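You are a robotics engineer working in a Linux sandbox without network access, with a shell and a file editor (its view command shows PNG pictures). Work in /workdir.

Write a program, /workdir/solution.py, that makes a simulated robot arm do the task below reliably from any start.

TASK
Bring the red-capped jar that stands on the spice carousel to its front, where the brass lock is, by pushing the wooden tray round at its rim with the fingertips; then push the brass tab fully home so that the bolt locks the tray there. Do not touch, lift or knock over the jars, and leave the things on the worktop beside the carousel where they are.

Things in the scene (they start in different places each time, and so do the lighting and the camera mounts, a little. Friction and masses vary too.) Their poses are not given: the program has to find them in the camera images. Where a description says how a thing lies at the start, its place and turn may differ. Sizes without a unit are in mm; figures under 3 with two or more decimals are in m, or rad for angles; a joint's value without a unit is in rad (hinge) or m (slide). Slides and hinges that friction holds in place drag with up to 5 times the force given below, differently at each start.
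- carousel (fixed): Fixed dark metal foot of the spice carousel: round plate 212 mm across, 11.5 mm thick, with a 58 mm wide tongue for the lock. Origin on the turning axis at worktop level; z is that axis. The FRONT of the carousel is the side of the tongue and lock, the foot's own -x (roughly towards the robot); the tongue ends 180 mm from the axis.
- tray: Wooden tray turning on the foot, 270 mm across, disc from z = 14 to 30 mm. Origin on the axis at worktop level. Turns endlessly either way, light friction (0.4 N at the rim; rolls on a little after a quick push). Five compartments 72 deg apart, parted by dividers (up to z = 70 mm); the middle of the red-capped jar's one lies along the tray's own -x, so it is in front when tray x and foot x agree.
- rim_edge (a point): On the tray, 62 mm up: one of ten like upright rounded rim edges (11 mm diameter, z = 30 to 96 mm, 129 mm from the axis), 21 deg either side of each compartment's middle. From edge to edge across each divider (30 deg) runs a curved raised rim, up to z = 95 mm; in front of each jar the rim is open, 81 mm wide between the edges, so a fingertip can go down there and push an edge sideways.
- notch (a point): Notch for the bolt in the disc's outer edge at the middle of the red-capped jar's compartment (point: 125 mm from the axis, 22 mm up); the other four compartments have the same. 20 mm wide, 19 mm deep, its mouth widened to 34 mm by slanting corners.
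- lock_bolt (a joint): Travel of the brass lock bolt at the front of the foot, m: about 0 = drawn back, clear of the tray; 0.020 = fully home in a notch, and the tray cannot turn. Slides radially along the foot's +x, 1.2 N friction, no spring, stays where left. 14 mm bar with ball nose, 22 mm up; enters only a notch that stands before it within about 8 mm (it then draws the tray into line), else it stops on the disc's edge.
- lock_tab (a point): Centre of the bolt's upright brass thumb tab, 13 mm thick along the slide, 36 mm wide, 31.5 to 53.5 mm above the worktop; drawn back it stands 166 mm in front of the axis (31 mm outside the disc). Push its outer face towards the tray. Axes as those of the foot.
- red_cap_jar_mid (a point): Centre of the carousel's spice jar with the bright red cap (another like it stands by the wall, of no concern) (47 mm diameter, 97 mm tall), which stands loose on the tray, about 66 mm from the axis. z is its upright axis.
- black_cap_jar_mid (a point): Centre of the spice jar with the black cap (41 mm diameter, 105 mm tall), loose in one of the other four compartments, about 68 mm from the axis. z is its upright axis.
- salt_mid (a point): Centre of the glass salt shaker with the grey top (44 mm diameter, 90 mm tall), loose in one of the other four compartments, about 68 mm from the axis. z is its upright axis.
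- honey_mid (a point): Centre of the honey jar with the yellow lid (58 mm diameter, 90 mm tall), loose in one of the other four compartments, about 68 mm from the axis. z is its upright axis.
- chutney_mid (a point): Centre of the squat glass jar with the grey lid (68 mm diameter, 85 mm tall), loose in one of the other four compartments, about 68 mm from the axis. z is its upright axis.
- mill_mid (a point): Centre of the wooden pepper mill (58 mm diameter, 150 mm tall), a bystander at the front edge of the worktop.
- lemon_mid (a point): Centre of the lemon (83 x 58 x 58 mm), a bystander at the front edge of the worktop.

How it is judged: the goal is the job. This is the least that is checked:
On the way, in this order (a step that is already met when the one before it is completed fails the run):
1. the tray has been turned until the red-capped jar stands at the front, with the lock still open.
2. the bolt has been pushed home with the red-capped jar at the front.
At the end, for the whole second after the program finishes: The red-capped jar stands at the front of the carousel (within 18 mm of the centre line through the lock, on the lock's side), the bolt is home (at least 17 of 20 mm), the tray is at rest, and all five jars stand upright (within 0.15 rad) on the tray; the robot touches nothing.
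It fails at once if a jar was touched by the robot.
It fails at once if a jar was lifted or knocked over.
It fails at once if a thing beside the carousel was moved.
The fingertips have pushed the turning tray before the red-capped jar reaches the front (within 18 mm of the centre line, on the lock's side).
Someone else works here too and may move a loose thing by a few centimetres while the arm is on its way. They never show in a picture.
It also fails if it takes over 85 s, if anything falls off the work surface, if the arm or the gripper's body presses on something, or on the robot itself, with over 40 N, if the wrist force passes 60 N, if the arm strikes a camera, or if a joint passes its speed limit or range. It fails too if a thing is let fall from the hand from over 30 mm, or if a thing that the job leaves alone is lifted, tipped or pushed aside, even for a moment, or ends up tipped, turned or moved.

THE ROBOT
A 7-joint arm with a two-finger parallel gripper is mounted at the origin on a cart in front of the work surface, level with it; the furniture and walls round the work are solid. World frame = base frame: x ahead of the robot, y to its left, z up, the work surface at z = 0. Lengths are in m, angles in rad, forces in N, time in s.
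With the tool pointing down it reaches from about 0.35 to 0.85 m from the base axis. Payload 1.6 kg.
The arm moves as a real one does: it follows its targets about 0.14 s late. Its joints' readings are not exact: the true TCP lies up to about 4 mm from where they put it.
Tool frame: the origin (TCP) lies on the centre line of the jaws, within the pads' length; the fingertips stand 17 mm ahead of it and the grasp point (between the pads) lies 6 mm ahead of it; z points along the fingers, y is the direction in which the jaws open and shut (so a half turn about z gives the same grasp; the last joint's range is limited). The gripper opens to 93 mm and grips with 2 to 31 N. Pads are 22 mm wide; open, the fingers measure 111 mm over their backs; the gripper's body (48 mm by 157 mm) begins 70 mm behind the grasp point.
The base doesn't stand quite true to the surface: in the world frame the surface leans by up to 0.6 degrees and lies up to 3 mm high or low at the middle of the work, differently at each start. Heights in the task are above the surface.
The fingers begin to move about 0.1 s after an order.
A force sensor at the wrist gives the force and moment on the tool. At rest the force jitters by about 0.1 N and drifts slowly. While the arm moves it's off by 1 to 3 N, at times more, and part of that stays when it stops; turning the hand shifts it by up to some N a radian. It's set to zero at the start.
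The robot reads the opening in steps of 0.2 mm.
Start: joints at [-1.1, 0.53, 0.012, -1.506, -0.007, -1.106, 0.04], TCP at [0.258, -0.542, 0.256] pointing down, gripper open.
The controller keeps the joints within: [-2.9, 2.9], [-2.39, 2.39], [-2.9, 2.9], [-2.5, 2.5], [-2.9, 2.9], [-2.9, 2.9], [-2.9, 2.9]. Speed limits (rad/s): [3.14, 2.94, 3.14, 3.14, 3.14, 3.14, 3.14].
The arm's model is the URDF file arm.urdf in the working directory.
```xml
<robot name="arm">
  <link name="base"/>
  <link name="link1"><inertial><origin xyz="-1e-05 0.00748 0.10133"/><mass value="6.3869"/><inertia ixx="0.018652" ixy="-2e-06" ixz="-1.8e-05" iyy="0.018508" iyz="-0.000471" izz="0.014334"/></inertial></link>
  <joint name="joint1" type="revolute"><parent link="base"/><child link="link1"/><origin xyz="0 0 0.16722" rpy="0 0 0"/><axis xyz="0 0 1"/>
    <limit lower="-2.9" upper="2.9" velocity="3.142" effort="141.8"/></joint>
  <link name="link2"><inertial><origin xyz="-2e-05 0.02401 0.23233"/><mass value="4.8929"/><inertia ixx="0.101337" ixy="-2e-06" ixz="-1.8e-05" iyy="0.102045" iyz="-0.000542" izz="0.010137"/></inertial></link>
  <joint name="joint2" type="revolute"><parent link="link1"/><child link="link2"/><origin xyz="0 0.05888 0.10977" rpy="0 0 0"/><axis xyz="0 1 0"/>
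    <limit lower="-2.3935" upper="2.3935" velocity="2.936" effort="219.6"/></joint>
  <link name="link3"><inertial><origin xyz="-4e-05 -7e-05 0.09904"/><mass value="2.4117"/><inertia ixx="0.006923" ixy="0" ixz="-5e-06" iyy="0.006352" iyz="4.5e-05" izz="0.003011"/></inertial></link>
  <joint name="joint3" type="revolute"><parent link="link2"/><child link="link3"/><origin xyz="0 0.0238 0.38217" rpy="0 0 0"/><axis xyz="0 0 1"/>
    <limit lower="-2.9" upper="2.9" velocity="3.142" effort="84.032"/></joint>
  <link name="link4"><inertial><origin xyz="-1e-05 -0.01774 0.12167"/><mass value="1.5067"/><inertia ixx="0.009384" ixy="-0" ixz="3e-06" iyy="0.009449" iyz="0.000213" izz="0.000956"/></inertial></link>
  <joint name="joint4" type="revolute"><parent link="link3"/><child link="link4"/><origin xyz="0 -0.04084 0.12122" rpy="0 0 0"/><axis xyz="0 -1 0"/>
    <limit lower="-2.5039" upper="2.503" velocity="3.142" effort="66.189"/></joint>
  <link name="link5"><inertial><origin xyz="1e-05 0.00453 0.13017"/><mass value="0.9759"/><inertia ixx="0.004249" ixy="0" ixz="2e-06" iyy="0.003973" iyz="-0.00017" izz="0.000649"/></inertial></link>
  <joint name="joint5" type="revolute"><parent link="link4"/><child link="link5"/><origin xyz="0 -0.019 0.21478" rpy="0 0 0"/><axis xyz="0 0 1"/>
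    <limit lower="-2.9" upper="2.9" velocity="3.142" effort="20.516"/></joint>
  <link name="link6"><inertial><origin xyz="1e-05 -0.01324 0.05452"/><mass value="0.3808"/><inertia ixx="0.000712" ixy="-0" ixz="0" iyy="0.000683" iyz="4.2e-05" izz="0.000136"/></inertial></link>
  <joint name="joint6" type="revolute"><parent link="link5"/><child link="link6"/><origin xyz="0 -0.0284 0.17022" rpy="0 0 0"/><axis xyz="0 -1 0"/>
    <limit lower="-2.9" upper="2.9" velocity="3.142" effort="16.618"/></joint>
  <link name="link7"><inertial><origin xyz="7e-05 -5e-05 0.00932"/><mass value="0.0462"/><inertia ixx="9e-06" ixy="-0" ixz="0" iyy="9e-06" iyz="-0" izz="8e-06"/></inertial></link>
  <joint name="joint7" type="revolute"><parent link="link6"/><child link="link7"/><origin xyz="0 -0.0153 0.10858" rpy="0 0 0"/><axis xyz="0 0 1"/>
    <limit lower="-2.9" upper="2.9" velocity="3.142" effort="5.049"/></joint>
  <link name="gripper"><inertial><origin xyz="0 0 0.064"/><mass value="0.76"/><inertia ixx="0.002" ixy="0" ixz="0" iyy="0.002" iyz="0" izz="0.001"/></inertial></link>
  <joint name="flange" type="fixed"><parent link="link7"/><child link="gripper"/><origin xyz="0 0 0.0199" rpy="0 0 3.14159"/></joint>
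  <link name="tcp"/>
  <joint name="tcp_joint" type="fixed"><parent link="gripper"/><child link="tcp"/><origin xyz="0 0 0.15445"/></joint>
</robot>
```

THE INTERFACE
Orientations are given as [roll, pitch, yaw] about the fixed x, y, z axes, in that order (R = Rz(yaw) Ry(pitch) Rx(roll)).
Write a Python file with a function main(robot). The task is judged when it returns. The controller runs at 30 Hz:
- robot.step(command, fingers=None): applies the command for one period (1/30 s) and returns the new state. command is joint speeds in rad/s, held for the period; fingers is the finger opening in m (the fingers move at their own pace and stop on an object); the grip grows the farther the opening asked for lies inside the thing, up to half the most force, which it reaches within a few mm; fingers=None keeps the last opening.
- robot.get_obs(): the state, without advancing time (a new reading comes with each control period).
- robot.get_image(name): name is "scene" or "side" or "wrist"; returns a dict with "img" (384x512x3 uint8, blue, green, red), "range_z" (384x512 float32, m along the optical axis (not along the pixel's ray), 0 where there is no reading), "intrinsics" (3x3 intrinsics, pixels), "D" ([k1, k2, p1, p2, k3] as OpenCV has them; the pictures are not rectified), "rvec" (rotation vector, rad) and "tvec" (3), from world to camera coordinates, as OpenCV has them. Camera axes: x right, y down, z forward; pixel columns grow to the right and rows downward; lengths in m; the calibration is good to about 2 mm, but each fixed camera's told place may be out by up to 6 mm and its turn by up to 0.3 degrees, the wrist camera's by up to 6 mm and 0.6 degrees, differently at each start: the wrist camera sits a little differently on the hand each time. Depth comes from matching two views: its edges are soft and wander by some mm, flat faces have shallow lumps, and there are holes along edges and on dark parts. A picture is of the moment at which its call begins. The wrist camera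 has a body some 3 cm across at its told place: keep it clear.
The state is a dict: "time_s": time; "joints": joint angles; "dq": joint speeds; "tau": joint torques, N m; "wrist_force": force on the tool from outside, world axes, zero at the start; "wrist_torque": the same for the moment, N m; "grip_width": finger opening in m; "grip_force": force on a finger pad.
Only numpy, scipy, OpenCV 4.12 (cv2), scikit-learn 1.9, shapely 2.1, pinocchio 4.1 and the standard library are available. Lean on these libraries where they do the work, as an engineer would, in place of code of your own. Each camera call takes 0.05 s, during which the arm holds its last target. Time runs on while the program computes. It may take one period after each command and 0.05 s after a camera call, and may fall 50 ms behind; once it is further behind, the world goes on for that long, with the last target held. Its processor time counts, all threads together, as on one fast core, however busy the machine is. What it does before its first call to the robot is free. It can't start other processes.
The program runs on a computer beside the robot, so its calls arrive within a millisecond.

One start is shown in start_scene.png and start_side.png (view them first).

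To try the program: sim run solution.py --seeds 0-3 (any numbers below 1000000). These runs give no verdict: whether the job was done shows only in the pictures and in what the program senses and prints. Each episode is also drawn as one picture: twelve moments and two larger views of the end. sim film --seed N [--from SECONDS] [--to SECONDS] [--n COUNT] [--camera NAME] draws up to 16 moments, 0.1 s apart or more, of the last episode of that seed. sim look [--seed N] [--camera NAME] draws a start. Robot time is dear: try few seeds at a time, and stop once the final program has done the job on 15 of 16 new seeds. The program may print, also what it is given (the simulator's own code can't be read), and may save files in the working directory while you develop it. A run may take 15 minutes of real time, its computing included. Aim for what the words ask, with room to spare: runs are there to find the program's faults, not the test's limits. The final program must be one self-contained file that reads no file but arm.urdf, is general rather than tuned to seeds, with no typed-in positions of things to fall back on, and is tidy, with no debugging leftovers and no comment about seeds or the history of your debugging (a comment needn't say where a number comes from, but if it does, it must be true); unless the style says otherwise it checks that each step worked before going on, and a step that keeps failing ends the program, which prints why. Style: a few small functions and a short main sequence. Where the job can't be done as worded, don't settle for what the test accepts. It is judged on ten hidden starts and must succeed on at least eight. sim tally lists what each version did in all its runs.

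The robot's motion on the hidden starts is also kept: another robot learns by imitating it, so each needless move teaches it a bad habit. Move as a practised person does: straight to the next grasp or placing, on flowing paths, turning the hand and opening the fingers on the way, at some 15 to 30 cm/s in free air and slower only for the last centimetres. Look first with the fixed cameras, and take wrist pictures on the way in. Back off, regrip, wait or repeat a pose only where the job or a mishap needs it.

View /workdir/start_scene.png

View /workdir/start_side.png

```bash
cd /workdir; ls -la; sim --help; sim run --help; sim look --help; sim film --help; nproc; which python python3; cat arm.urdf | head -5
```

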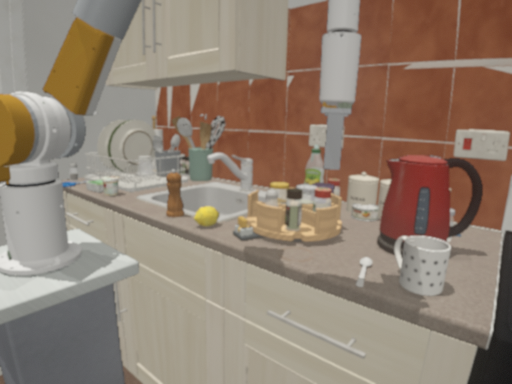

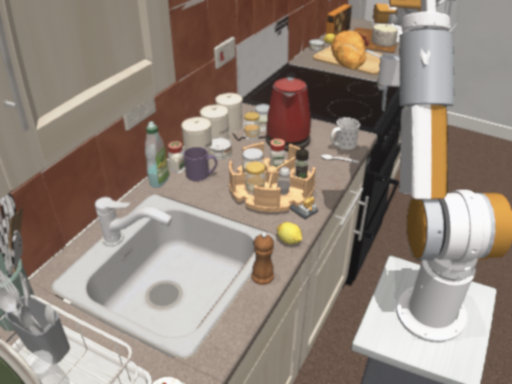

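```text
total 476
drwxr-xr-x  3 agent agent   4096 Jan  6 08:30 .
drwxr-xr-x 23 root  root    4096 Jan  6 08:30 ..
-rw-r--r--  1 agent agent   3467 Jan  1  1970 arm.urdf
drwxr-xr-x  2 agent agent   4096 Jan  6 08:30 pics
-rw-r--r--  1 agent agent 227128 Jan  1  1970 start_scene.png
-rw-r--r--  1 agent agent 239614 Jan  1  1970 start_side.png
usage: sim [-h] {run,look,film,tally} ...

positional arguments:
  {run,look,film,tally}

options:
  -h, --help            show this help message and exit
usage: sim run [-h] [--seeds SEEDS] [--film] program

positional arguments:
  program

options:
  -h, --help     show this help message and exit
  --seeds SEEDS
  --film
usage: sim look [-h] [--seed SEED] [--camera CAMERA]

options:
  -h, --help       show this help message and exit
  --seed SEED
  --camera CAMERA
usage: sim film [-h] [--seed SEED] [--from START] [--to STOP] [--n N]
                [--camera CAMERA]

options:
  -h, --help       show this help message and exit
  --seed SEED
  --from START
  --to STOP
  --n N
  --camera CAMERA
4
/bin/python
/bin/python3
<robot name="arm">
  <link name="base"/>
  <link name="link1"><inertial><origin xyz="-1e-05 0.00748 0.10133"/><mass value="6.3869"/><inertia ixx="0.018652" ixy="-2e-06" ixz="-1.8e-05" iyy="0.018508" iyz="-0.000471" izz="0.014334"/></inertial></link>
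  <joint name="joint1" type="revolute"><parent link="base"/><child link="link1"/><origin xyz="0 0 0.16722" rpy="0 0 0"/><axis xyz="0 0 1"/>
    <limit lower="-2.9" upper="2.9" velocity="3.142" effort="141.8"/></joint>
```

```bash
cd /workdir; mkdir -p data; cat > cap.py <<'E'
import pickle, os, glob
def main(robot):
    d={n:robot.get_image(n) for n in ("scene","side","wrist")}
    d['obs']=robot.get_obs()
    import hashlib
    k=hashlib.md5(d['side']['img'].tobytes()).hexdigest()[:6]
    pickle.dump(d,open(f'data/cap_{k}.pkl','wb'))
    print(k,d['obs'])
    for n in ("scene","side","wrist"): print(n,{a:b for a,b in d[n].items() if a not in('img','range_z')})
E
time sim run cap.py --seeds 0-5; ls data pics; python -c "import matplotlib; print(matplotlib.__version__)"
```

```text
seed 0: ran (1.45 s)
  peaks (forces smoothed over 0.04 s; joint_speed as a share of its limit): {'wrist_N': 0.02, 'joint_speed': 0.0}
  printed:
    821563 {'time_s': 0.15, 'joints': array([-1.09979932,  0.53067922,  0.01187049, -1.50562268, -0.0065791 ,
           -1.10612509,  0.04040081]), 'dq': array([-5.09958650e-04, -4.12581129e-04,  9.50986277e-05, -5.54885902e-04,
            1.76685557e-04,  9.26224722e-04,  7.92265761e-04]), 'tau': array([-1.12299978e-01, -2.92031496e+01, -1.27480297e+00,  9.54843994e+00,
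           -4.15019276e-01,  3.68249551e-02,  1.68525688e-02]), 'wrist_force': array([-0.00475086,  0.10134581, -0.04657051]), 'wrist_torque': array([-0.00238791, -0.01022703,  0.00375506]), 'grip_force': 0.0, 'grip_width': 0.093288}
    scene {'intrinsics': array([[325.26140049,   0.        , 251.00505774],
           [  0.        , 325.26140049, 192.91514568],
           [  0.        ,   0.        ,   1.        ]]), 'D': array([-0.08580114,  0.        ,  0.        ,  0.        ,  0.        ]), 'rvec': array([ 1.62132963, -0.80076842,  0.60706725]), 'tvec': array([-0.46507387,  0.15704702,  0.68661774])}
    side {'intrinsics': array([[469.27565908,   0.        , 252.6455266 ],
           [  0.        , 469.27565908, 196.3519756 ],
           [  0.        ,   0.        ,   1.        ]]), 'D': array([-0.19552435,  0.        ,  0.        ,  0.        ,  0.        ]), 'rvec': array([ 0.60941685, -2.54426572,  1.28479316]), 'tvec': array([0.41158604, 0.29042186, 1.05727271])}
    wrist {'intrinsics': array([[405.2673122 ,   0.        , 259.34569522],
           [  0.        , 405.2673122 , 184.79808681],
           [  0.        ,   0.        ,   1.        ]]), 'D': array([0.02505799, 0.        , 0.        , 0.        , 0.        ]), 'rvec': array([-0.67294271,  2.97590323,  0.42093663]), 'tvec': array([-0.01100338,  0.54033082,  0.56201407])}
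seed 1: ran (1.45 s)
  peaks (forces smoothed over 0.04 s; joint_speed as a share of its limit): {'wrist_N': 0.01, 'joint_speed': 0.0}
  printed:
    325291 {'time_s': 0.15, 'joints': array([-1.09980823,  0.52990464,  0.01186416, -1.50616913, -0.00658735,
           -1.10612488,  0.04040204]), 'dq': array([-3.46128544e-04, -8.43071244e-05,  1.56715627e-04,  4.09564486e-04,
           -1.13473404e-05,  1.54345030e-03, -4.22341924e-05]), 'tau': array([ 2.16370651e-01, -3.13500671e+01, -1.17550263e+00,  8.64432136e+00,
           -4.07326820e-01,  1.04096750e-03, -4.70773644e-03]), 'wrist_force': array([ 0.08394798, -0.00694438, -0.0125634 ]), 'wrist_torque': array([-0.0034992 ,  0.00316643, -0.00420836]), 'grip_force': 0.0, 'grip_width': 0.093288}
    scene {'intrinsics': array([[325.26140049,   0.        , 251.00505774],
           [  0.        , 325.26140049, 192.91514568],
           [  0.        ,   0.        ,   1.        ]]), 'D': array([-0.08580114,  0.        ,  0.        ,  0.        ,  0.        ]), 'rvec': array([ 1.64743722, -0.78931884,  0.62556334]), 'tvec': array([-0.46814902,  0.14900376,  0.66237193])}
    side {'intrinsics': array([[469.27565908,   0.        , 252.6455266 ],
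           [  0.        , 469.27565908, 196.3519756 ],
           [  0.        ,   0.        ,   1.        ]]), 'D': array([-0.19552435,  0.        ,  0.        ,  0.        ,  0.        ]), 'rvec': array([ 0.60369722, -2.5765999 ,  1.28112331]), 'tvec': array([0.41190283, 0.28998892, 1.08137752])}
    wrist {'intrinsics': array([[405.2673122 ,   0.        , 259.34569522],
           [  0.        , 405.2673122 , 184.79808681],
           [  0.        ,   0.        ,   1.        ]]), 'D': array([0.02505799, 0.        , 0.        , 0.        , 0.        ]), 'rvec': array([-0.672948  ,  2.97599516,  0.4205924 ]), 'tvec': array([-0.01102336,  0.54013002,  0.56209996])}
seed 2: ran (1.45 s)
  peaks (forces smoothed over 0.04 s; joint_speed as a share of its limit): {'wrist_N': 0.01, 'joint_speed': 0.0}
  printed:
    c92f4c {'time_s': 0.15, 'joints': array([-1.09979505,  0.52990525,  0.01187128, -1.5056242 , -0.00657663,
           -1.1061259 ,  0.04039888]), 'dq': array([-1.05938202e-04,  2.16661097e-04,  3.80935259e-04,  5.19953564e-05,
           -1.06292876e-04,  5.35680830e-04,  1.46404475e-05]), 'tau': array([-1.64886402e-01, -3.13129026e+01, -1.31720374e+00,  9.57552781e+00,
           -4.21165825e-01,  6.44998298e-03,  2.46231856e-02]), 'wrist_force': array([-0.07585747,  0.01311881,  0.02757298]), 'wrist_torque': array([0.00364283, 0.00371186, 0.00302232]), 'grip_force': 0.0, 'grip_width': 0.093288}
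    scene {'intrinsics': array([[325.26140049,   0.        , 251.00505774],
           [  0.        , 325.26140049, 192.91514568],
           [  0.        ,   0.        ,   1.        ]]), 'D': array([-0.08580114,  0.        ,  0.        ,  0.        ,  0.        ]), 'rvec': array([ 1.64544766, -0.78133807,  0.63356192]), 'tvec': array([-0.4710108 ,  0.13648858,  0.69045788])}
    side {'intrinsics': array([[469.27565908,   0.        , 252.6455266 ],
           [  0.        , 469.27565908, 196.3519756 ],
           [  0.        ,   0.        ,   1.        ]]), 'D': array([-0.19552435,  0.        ,  0.        ,  0.        ,  0.        ]), 'rvec': array([ 0.61099079, -2.54636678,  1.25645802]), 'tvec': array([0.44478705, 0.29001748, 1.05661726])}
    wrist {'intrinsics': array([[405.2673122 ,   0.        , 259.34569522],
           [  0.        , 405.2673122 , 184.79808681],
           [  0.        ,   0.        ,   1.        ]]), 'D': array([0.02505799, 0.        , 0.        , 0.        , 0.        ]), 'rvec': array([-0.67302801,  2.97623687,  0.41982575]), 'tvec': array([-0.01100486,  0.54053467,  0.56207569])}
seed 3: ran (1.45 s)
  peaks (forces smoothed over 0.04 s; joint_speed as a share of its limit): {'wrist_N': 0.01, 'joint_speed': 0.0}
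  printed:
    7531a8 {'time_s': 0.15, 'joints': array([-1.09978963,  0.53068301,  0.0118767 , -1.50616503, -0.00657374,
           -1.10612036,  0.0403995 ]), 'dq': array([ 2.97563832e-05, -1.60992709e-04,  5.28990996e-04,  2.06957319e-05,
           -3.04635264e-06,  3.48582564e-04,  1.66695942e-04]), 'tau': array([-2.79548255e-01, -2.94220788e+01, -1.40199104e+00,  8.56810734e+00,
           -4.11655393e-01,  1.27378458e-02,  1.97380089e-02]), 'wrist_force': array([ 0.042726  , -0.05693925, -0.12199067]), 'wrist_torque': array([-0.00586377,  0.00311318,  0.00064625]), 'grip_force': 0.0, 'grip_width': 0.093288}
    scene {'intrinsics': array([[325.26140049,   0.        , 251.00505774],
           [  0.        , 325.26140049, 192.91514568],
           [  0.        ,   0.        ,   1.        ]]), 'D': array([-0.08580114,  0.        ,  0.        ,  0.        ,  0.        ]), 'rvec': array([ 1.65507837, -0.73494091,  0.64670462]), 'tvec': array([-0.45821815,  0.12999432,  0.68352218])}
    side {'intrinsics': array([[469.27565908,   0.        , 252.6455266 ],
           [  0.        , 469.27565908, 196.3519756 ],
           [  0.        ,   0.        ,   1.        ]]), 'D': array([-0.19552435,  0.        ,  0.        ,  0.        ,  0.        ]), 'rvec': array([ 0.6916491 , -2.53488696,  1.27482482]), 'tvec': array([0.41148064, 0.29972152, 1.05603184])}
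    wrist {'intrinsics': array([[405.2673122 ,   0.        , 259.34569522],
           [  0.        , 405.2673122 , 184.79808681],
           [  0.        ,   0.        ,   1.        ]]), 'D': array([0.02505799, 0.        , 0.        , 0.        , 0.        ]), 'rvec': array([-0.67290389,  2.97566893,  0.42170985]), 'tvec': array([-0.01101512,  0.53992977,  0.56203727])}
seed 4: ran (1.45 s)
  peaks (forces smoothed over 0.04 s; joint_speed as a share of its limit): {'wrist_N': 0.01, 'joint_speed': 0.0}
  printed:
    64da0e {'time_s': 0.15, 'joints': array([-1.09980413,  0.53068018,  0.01186801, -1.50562194, -0.00658711,
           -1.10612192,  0.04039837]), 'dq': array([-0.00033732, -0.00023061,  0.00028642,  0.00028844, -0.0005425 ,
           -0.00100789, -0.00019274]), 'tau': array([ 1.95676571e-01, -2.93018142e+01, -1.21944936e+00,  9.57302436e+00,
           -4.17933347e-01,  1.30334597e-02, -1.84935027e-02]), 'wrist_force': array([ 0.10183382, -0.03770721,  0.14692746]), 'wrist_torque': array([-0.00067   ,  0.00474656, -0.00321669]), 'grip_force': 0.0, 'grip_width': 0.093288}
    scene {'intrinsics': array([[325.26140049,   0.        , 251.00505774],
           [  0.        , 325.26140049, 192.91514568],
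           [  0.        ,   0.        ,   1.        ]]), 'D': array([-0.08580114,  0.        ,  0.        ,  0.        ,  0.        ]), 'rvec': array([ 1.67663282, -0.80026033,  0.63042174]), 'tvec': array([-0.46827655,  0.14821091,  0.66964143])}
    side {'intrinsics': array([[469.27565908,   0.        , 252.6455266 ],
           [  0.        , 469.27565908, 196.3519756 ],
           [  0.        ,   0.        ,   1.        ]]), 'D': array([-0.19552435,  0.        ,  0.        ,  0.        ,  0.        ]), 'rvec': array([ 0.67934027, -2.54216246,  1.30437667]), 'tvec': array([0.41188542, 0.32742659, 1.07283291])}
    wrist {'intrinsics': array([[405.2673122 ,   0.        , 259.34569522],
           [  0.        , 405.2673122 , 184.79808681],
           [  0.        ,   0.        ,   1.        ]]), 'D': array([0.02505799, 0.        , 0.        , 0.        , 0.        ]), 'rvec': array([-0.67292487,  2.97590114,  0.42093237]), 'tvec': array([-0.01101336,  0.54033176,  0.56201365])}
seed 5: ran (1.45 s)
  peaks (forces smoothed over 0.04 s; joint_speed as a share of its limit): {'wrist_N': 0.01, 'joint_speed': 0.0}
  printed:
    dc498d {'time_s': 0.15, 'joints': array([-1.09979435,  0.52990731,  0.01187132, -1.50617089, -0.0065791 ,
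           -1.10612919,  0.04040063]), 'dq': array([-2.22403814e-04, -4.84406915e-05,  1.38222258e-04, -2.33894667e-04,
            1.29098598e-04, -1.02891689e-03, -5.47044691e-04]), 'tau': array([-1.56535772e-01, -3.12294429e+01, -1.28639980e+00,  8.63976844e+00,
           -4.28868086e-01,  6.68703418e-04,  5.03376121e-04]), 'wrist_force': array([-0.14851456, -0.15918996,  0.08860174]), 'wrist_torque': array([-0.00016556,  0.00198822,  0.001893  ]), 'grip_force': 0.0, 'grip_width': 0.093288}
    scene {'intrinsics': array([[325.26140049,   0.        , 251.00505774],
           [  0.        , 325.26140049, 192.91514568],
           [  0.        ,   0.        ,   1.        ]]), 'D': array([-0.08580114,  0.        ,  0.        ,  0.        ,  0.        ]), 'rvec': array([ 1.60519871, -0.79112227,  0.63550173]), 'tvec': array([-0.46012792,  0.1652781 ,  0.65397463])}
    side {'intrinsics': array([[469.27565908,   0.        , 252.6455266 ],
           [  0.        , 469.27565908, 196.3519756 ],
           [  0.        ,   0.        ,   1.        ]]), 'D': array([-0.19552435,  0.        ,  0.        ,  0.        ,  0.        ]), 'rvec': array([ 0.59559385, -2.5704954 ,  1.24837567]), 'tvec': array([0.43248901, 0.27257985, 1.05617092])}
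    wrist {'intrinsics': array([[405.2673122 ,   0.        , 259.34569522],
           [  0.        , 405.2673122 , 184.79808681],
           [  0.        ,   0.        ,   1.        ]]), 'D': array([0.02505799, 0.        , 0.        , 0.        , 0.        ]), 'rvec': array([-0.67297239,  2.97599589,  0.42060469]), 'tvec': array([-0.01101792,  0.54012721,  0.56210191])}
6 run
data:
cap_325291.pkl
cap_64da0e.pkl
cap_7531a8.pkl
cap_821563.pkl
cap_c92f4c.pkl
cap_dc498d.pkl

pics:

real	0m47.355s
user	0m0.053s
sys	0m0.030s
Traceback (most recent call last):
  File "<string>", line 1, in <module>
    import matplotlib; print(matplotlib.__version__)
    ^^^^^^^^^^^^^^^^^
ModuleNotFoundError: No module named 'matplotlib'
```

```bash
cd /workdir; i=0; for k in 821563 325291 c92f4c 7531a8 64da0e dc498d; do mv data/cap_$k.pkl data/s$i.pkl; i=$((i+1)); done
cat > v.py <<'E'
import pickle,cv2,numpy as np
def cloud(c):
    v,u=np.mgrid[:384,:512]
    n=cv2.undistortPoints(np.stack([u,v],-1).reshape(-1,1,2).astype(np.float32),c['intrinsics'],c['D']).reshape(-1,2)
    z=c['range_z'].ravel(); P=np.c_[n*z[:,None],z]
    R=cv2.Rodrigues(c['rvec'])[0]
    return ((P-c['tvec'])@R)[z>0],c['img'].reshape(-1,3)[z>0]
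if __name__=='__main__':
  rows=[]
  for s in range(6):
    d=pickle.load(open(f'data/s{s}.pkl','rb'))
    rows.append(np.vstack([cv2.resize(d['side']['img'][115:245,205:345],None,fx=3,fy=3,interpolation=cv2.INTER_CUBIC),cv2.resize(d['scene']['img'][160:260,215:355],None,fx=3,fy=3,interpolation=cv2.INTER_CUBIC)]))
  cv2.imwrite('a.png',np.vstack([np.hstack(rows[:3]),np.hstack(rows[3:])]))
  d=pickle.load(open('data/s0.pkl','rb'))
  o=[]
  for n in ('scene','side','wrist'):
    c=d[n];R=cv2.Rodrigues(c['rvec'])[0];print(n,-R.T@c['tvec'],R)
    o.append(np.vstack([c['img'],cv2.applyColorMap(np.clip(c['range_z']*(400 if n=='wrist' else 160),0,255).astype(np.uint8),cv2.COLORMAP_TURBO)]))
  cv2.imwrite('b.png',np.hstack(o))
  o=[]
  for n in ('scene','side'):
    P,C=cloud(d[n]); im=np.zeros((900,700,3),np.uint8); h=im.copy()
    k=np.argsort(P[:,2]);P,C=P[k],C[k]
    for p,c in zip(P,C):
      if -.02<p[2]<.3:
        q=(int((0.3-p[1])*700),int((1.0-p[0])*700))
        cv2.circle(im,q,1,c.tolist(),-1)
    o.append(im[:600])
  cv2.imwrite('c.png',np.hstack(o))
E
python v.py
```

View /workdir/a.png

View /workdir/b.png

View /workdir/c.png

```text
scene [-0.19841929 -0.77422446  0.27130731] [[ 0.63079496 -0.7750974  -0.03635584]
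 [-0.1743205  -0.09589953 -0.98000798]
 [ 0.75611513  0.62452166 -0.1956083 ]]
side [0.04134913 0.78866573 0.86479484] [[-0.88805341 -0.45951439 -0.01441099]
 [-0.26118188  0.53005808 -0.80673568]
 [ 0.37834531 -0.71266048 -0.59073671]]
wrist [ 0.280431   -0.61408361  0.3901257 ] [[-9.02713319e-01 -4.30242543e-01 -1.35129040e-04]
 [-4.13401447e-01  8.67291076e-01  2.77318288e-01]
 [-1.19196929e-01  2.50394775e-01 -9.60778096e-01]]
```

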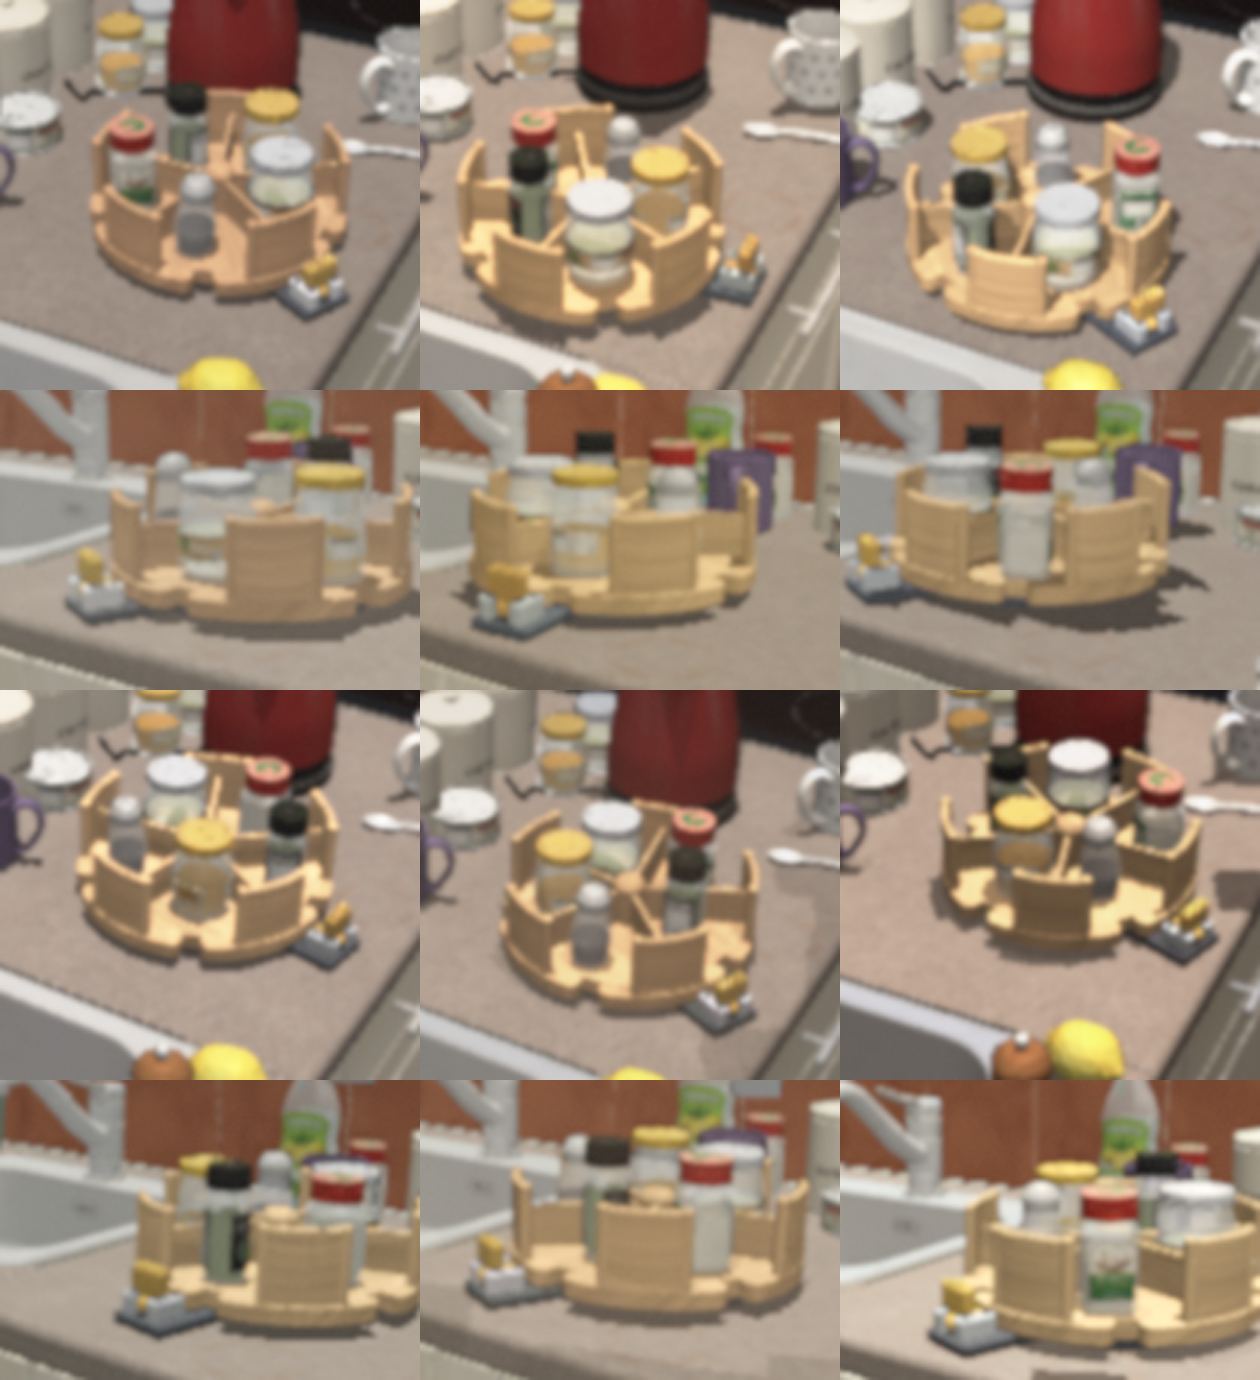

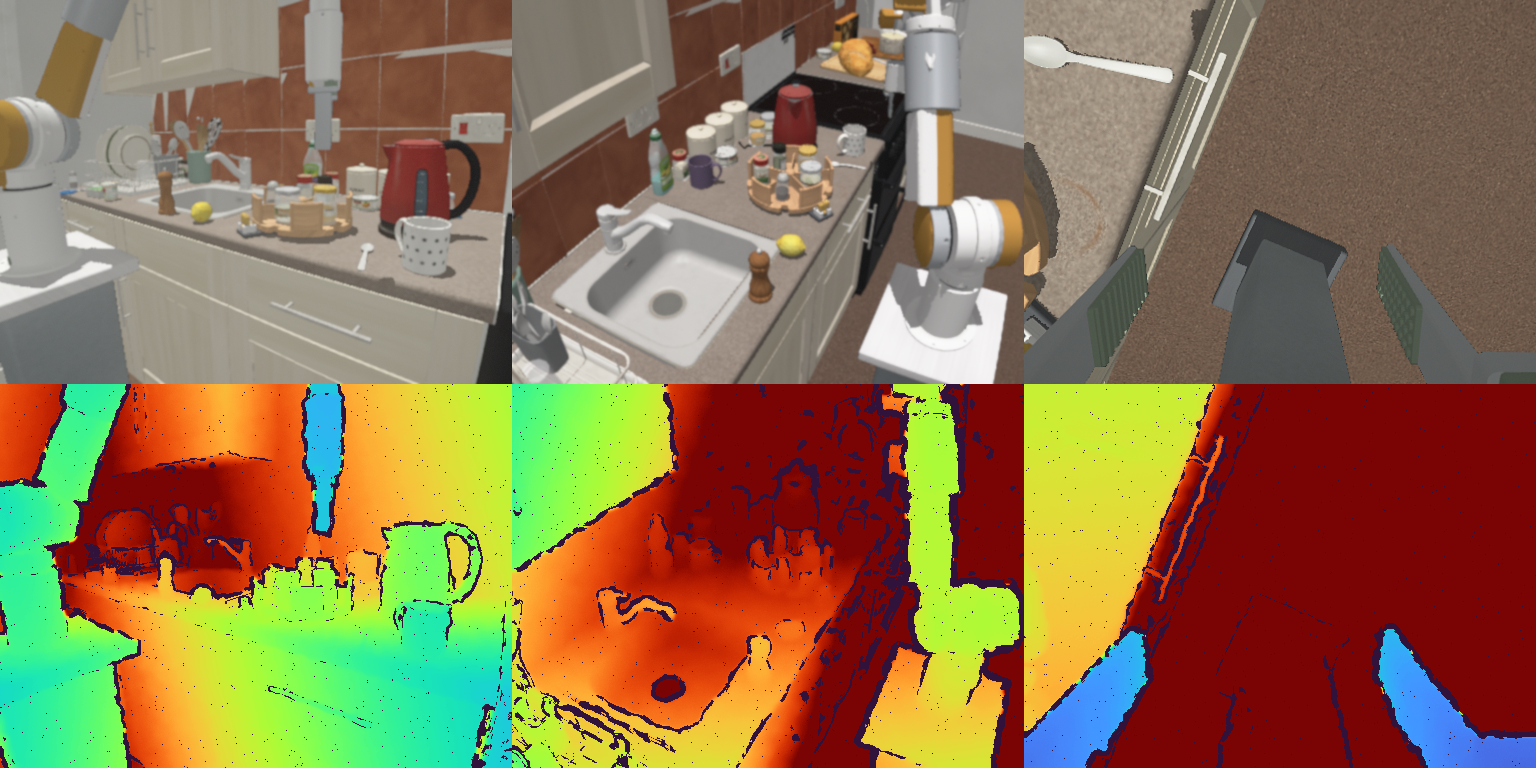

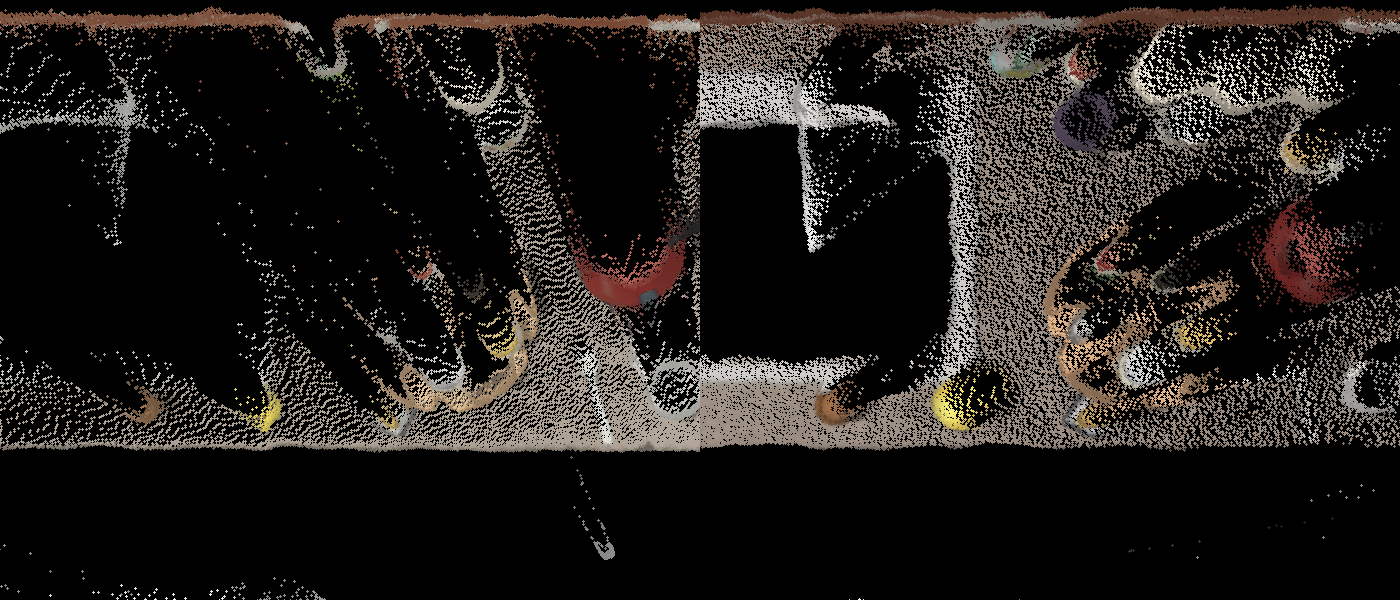

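```bash
cd /workdir; cat > c1.py <<'E'
import pickle,cv2,numpy as np
from v import cloud
rows=[]
for s in range(6):
    d=pickle.load(open(f'data/s{s}.pkl','rb'))
    im=np.zeros((600,600,3),np.uint8);im2=im.copy()
    for n in ('scene','side'):
        P,C=cloud(d[n]); H=cv2.cvtColor(C[None],cv2.COLOR_BGR2HSV)[0]
        m=(P[:,0]>.3)&(P[:,0]<.9)&(P[:,1]>-.75)&(P[:,1]<-.0)&(P[:,2]>.012)&(P[:,2]<.3)
        for p,c,h in zip(P[m],C[m],H[m]):
            q=(int((-.05-p[1])*900),int((.9-p[0])*900))
            cv2.circle(im,q,1,c.tolist(),-1)
        w=m&(P[:,2]<.1)&(H[:,0]>=10)&(H[:,0]<=22)&(H[:,1]>70)
        k=(np.hypot(P[:,0]-.63,P[:,1]+.6)<.12)&(P[:,2]<.4)
        print(s,n,w.sum(),np.percentile(H[w],[5,50,95],axis=0).T.tolist(),'kettle',P[k,2].max())
    rows.append(im)
cv2.imwrite('a.png',np.vstack([np.hstack(rows[:3]),np.hstack(rows[3:])]))
import pinocchio as pin
m=pin.buildModelFromUrdf('arm.urdf');dd=m.createData();q=d['obs']['joints'];pin.framesForwardKinematics(m,dd,q);T=dd.oMf[m.getFrameId('tcp')];print(T)
c=d['wrist'];R=cv2.Rodrigues(c['rvec'])[0];print(T.rotation.T@(-R.T@c['tvec']-T.translation),T.rotation.T@R.T)
o=[]
for s in range(6):
    d=pickle.load(open(f'data/s{s}.pkl','rb'));o.append(d['wrist']['img'][200:])
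cv2.imwrite('b.png',np.vstack([np.hstack(o[:3]),np.hstack(o[3:])]))
E
python c1.py
```

View /workdir/a.png

View /workdir/b.png

```text
0 scene 2724 [[15.0, 16.0, 19.0], [77.0, 90.0, 94.0], [140.0, 154.0, 213.0]] kettle 0.23303035386167698
0 side 2543 [[14.0, 14.0, 20.0], [82.10000000000001, 101.0, 128.0], [131.10000000000002, 156.0, 226.0]] kettle 0.22511487166663757
1 scene 2829 [[18.0, 18.0, 19.0], [83.0, 108.0, 131.0], [142.0, 171.0, 216.0]] kettle 0.23057360768559584
1 side 3215 [[15.0, 16.0, 21.0], [82.0, 110.0, 115.0], [137.0, 165.0, 247.0]] kettle 0.2362676917636953
2 scene 2342 [[17.0, 18.0, 18.0], [85.0, 101.0, 105.0], [140.0, 164.0, 203.0]] kettle 0.22735899293729428
2 side 2762 [[15.0, 16.0, 20.0], [82.0, 103.0, 126.0], [129.0, 207.0, 240.0]] kettle 0.22385296782192374
3 scene 2434 [[17.0, 18.0, 20.0], [78.0, 94.0, 120.34999999999991], [132.0, 153.0, 234.0]] kettle 0.22816065684338
3 side 3139 [[15.0, 16.0, 20.0], [76.0, 98.0, 117.0], [117.0, 148.0, 246.0999999999999]] kettle 0.2430775148757016
4 scene 2875 [[16.0, 17.0, 18.0], [82.0, 99.0, 102.0], [140.0, 164.0, 235.0]] kettle 0.23799468133551718
4 side 3142 [[14.0, 15.0, 20.0], [81.0, 101.0, 122.0], [118.0, 150.0, 240.0]] kettle 0.23493898405828983
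5 scene 2707 [[17.0, 18.0, 20.0], [76.0, 99.0, 104.0], [130.0, 162.0, 240.0]] kettle 0.2287567638100815
5 side 2913 [[15.0, 16.0, 22.0], [81.0, 106.0, 128.4000000000001], [96.0, 131.0, 245.0]] kettle 0.2265290526525436
  R =
    0.429374    -0.903127 -0.000161023
   -0.903127    -0.429374  0.000564963
-0.000579372 -9.71556e-05           -1
  p =  0.257559 -0.541615  0.255322

[ 0.07493045  0.01045858 -0.13514298] [[ 9.67808909e-04 -9.61001128e-01 -2.76542755e-01]
 [ 9.99999531e-01  9.40879721e-04  2.30062009e-04]
 [ 3.91036202e-05 -2.76542848e-01  9.61001588e-01]]
```

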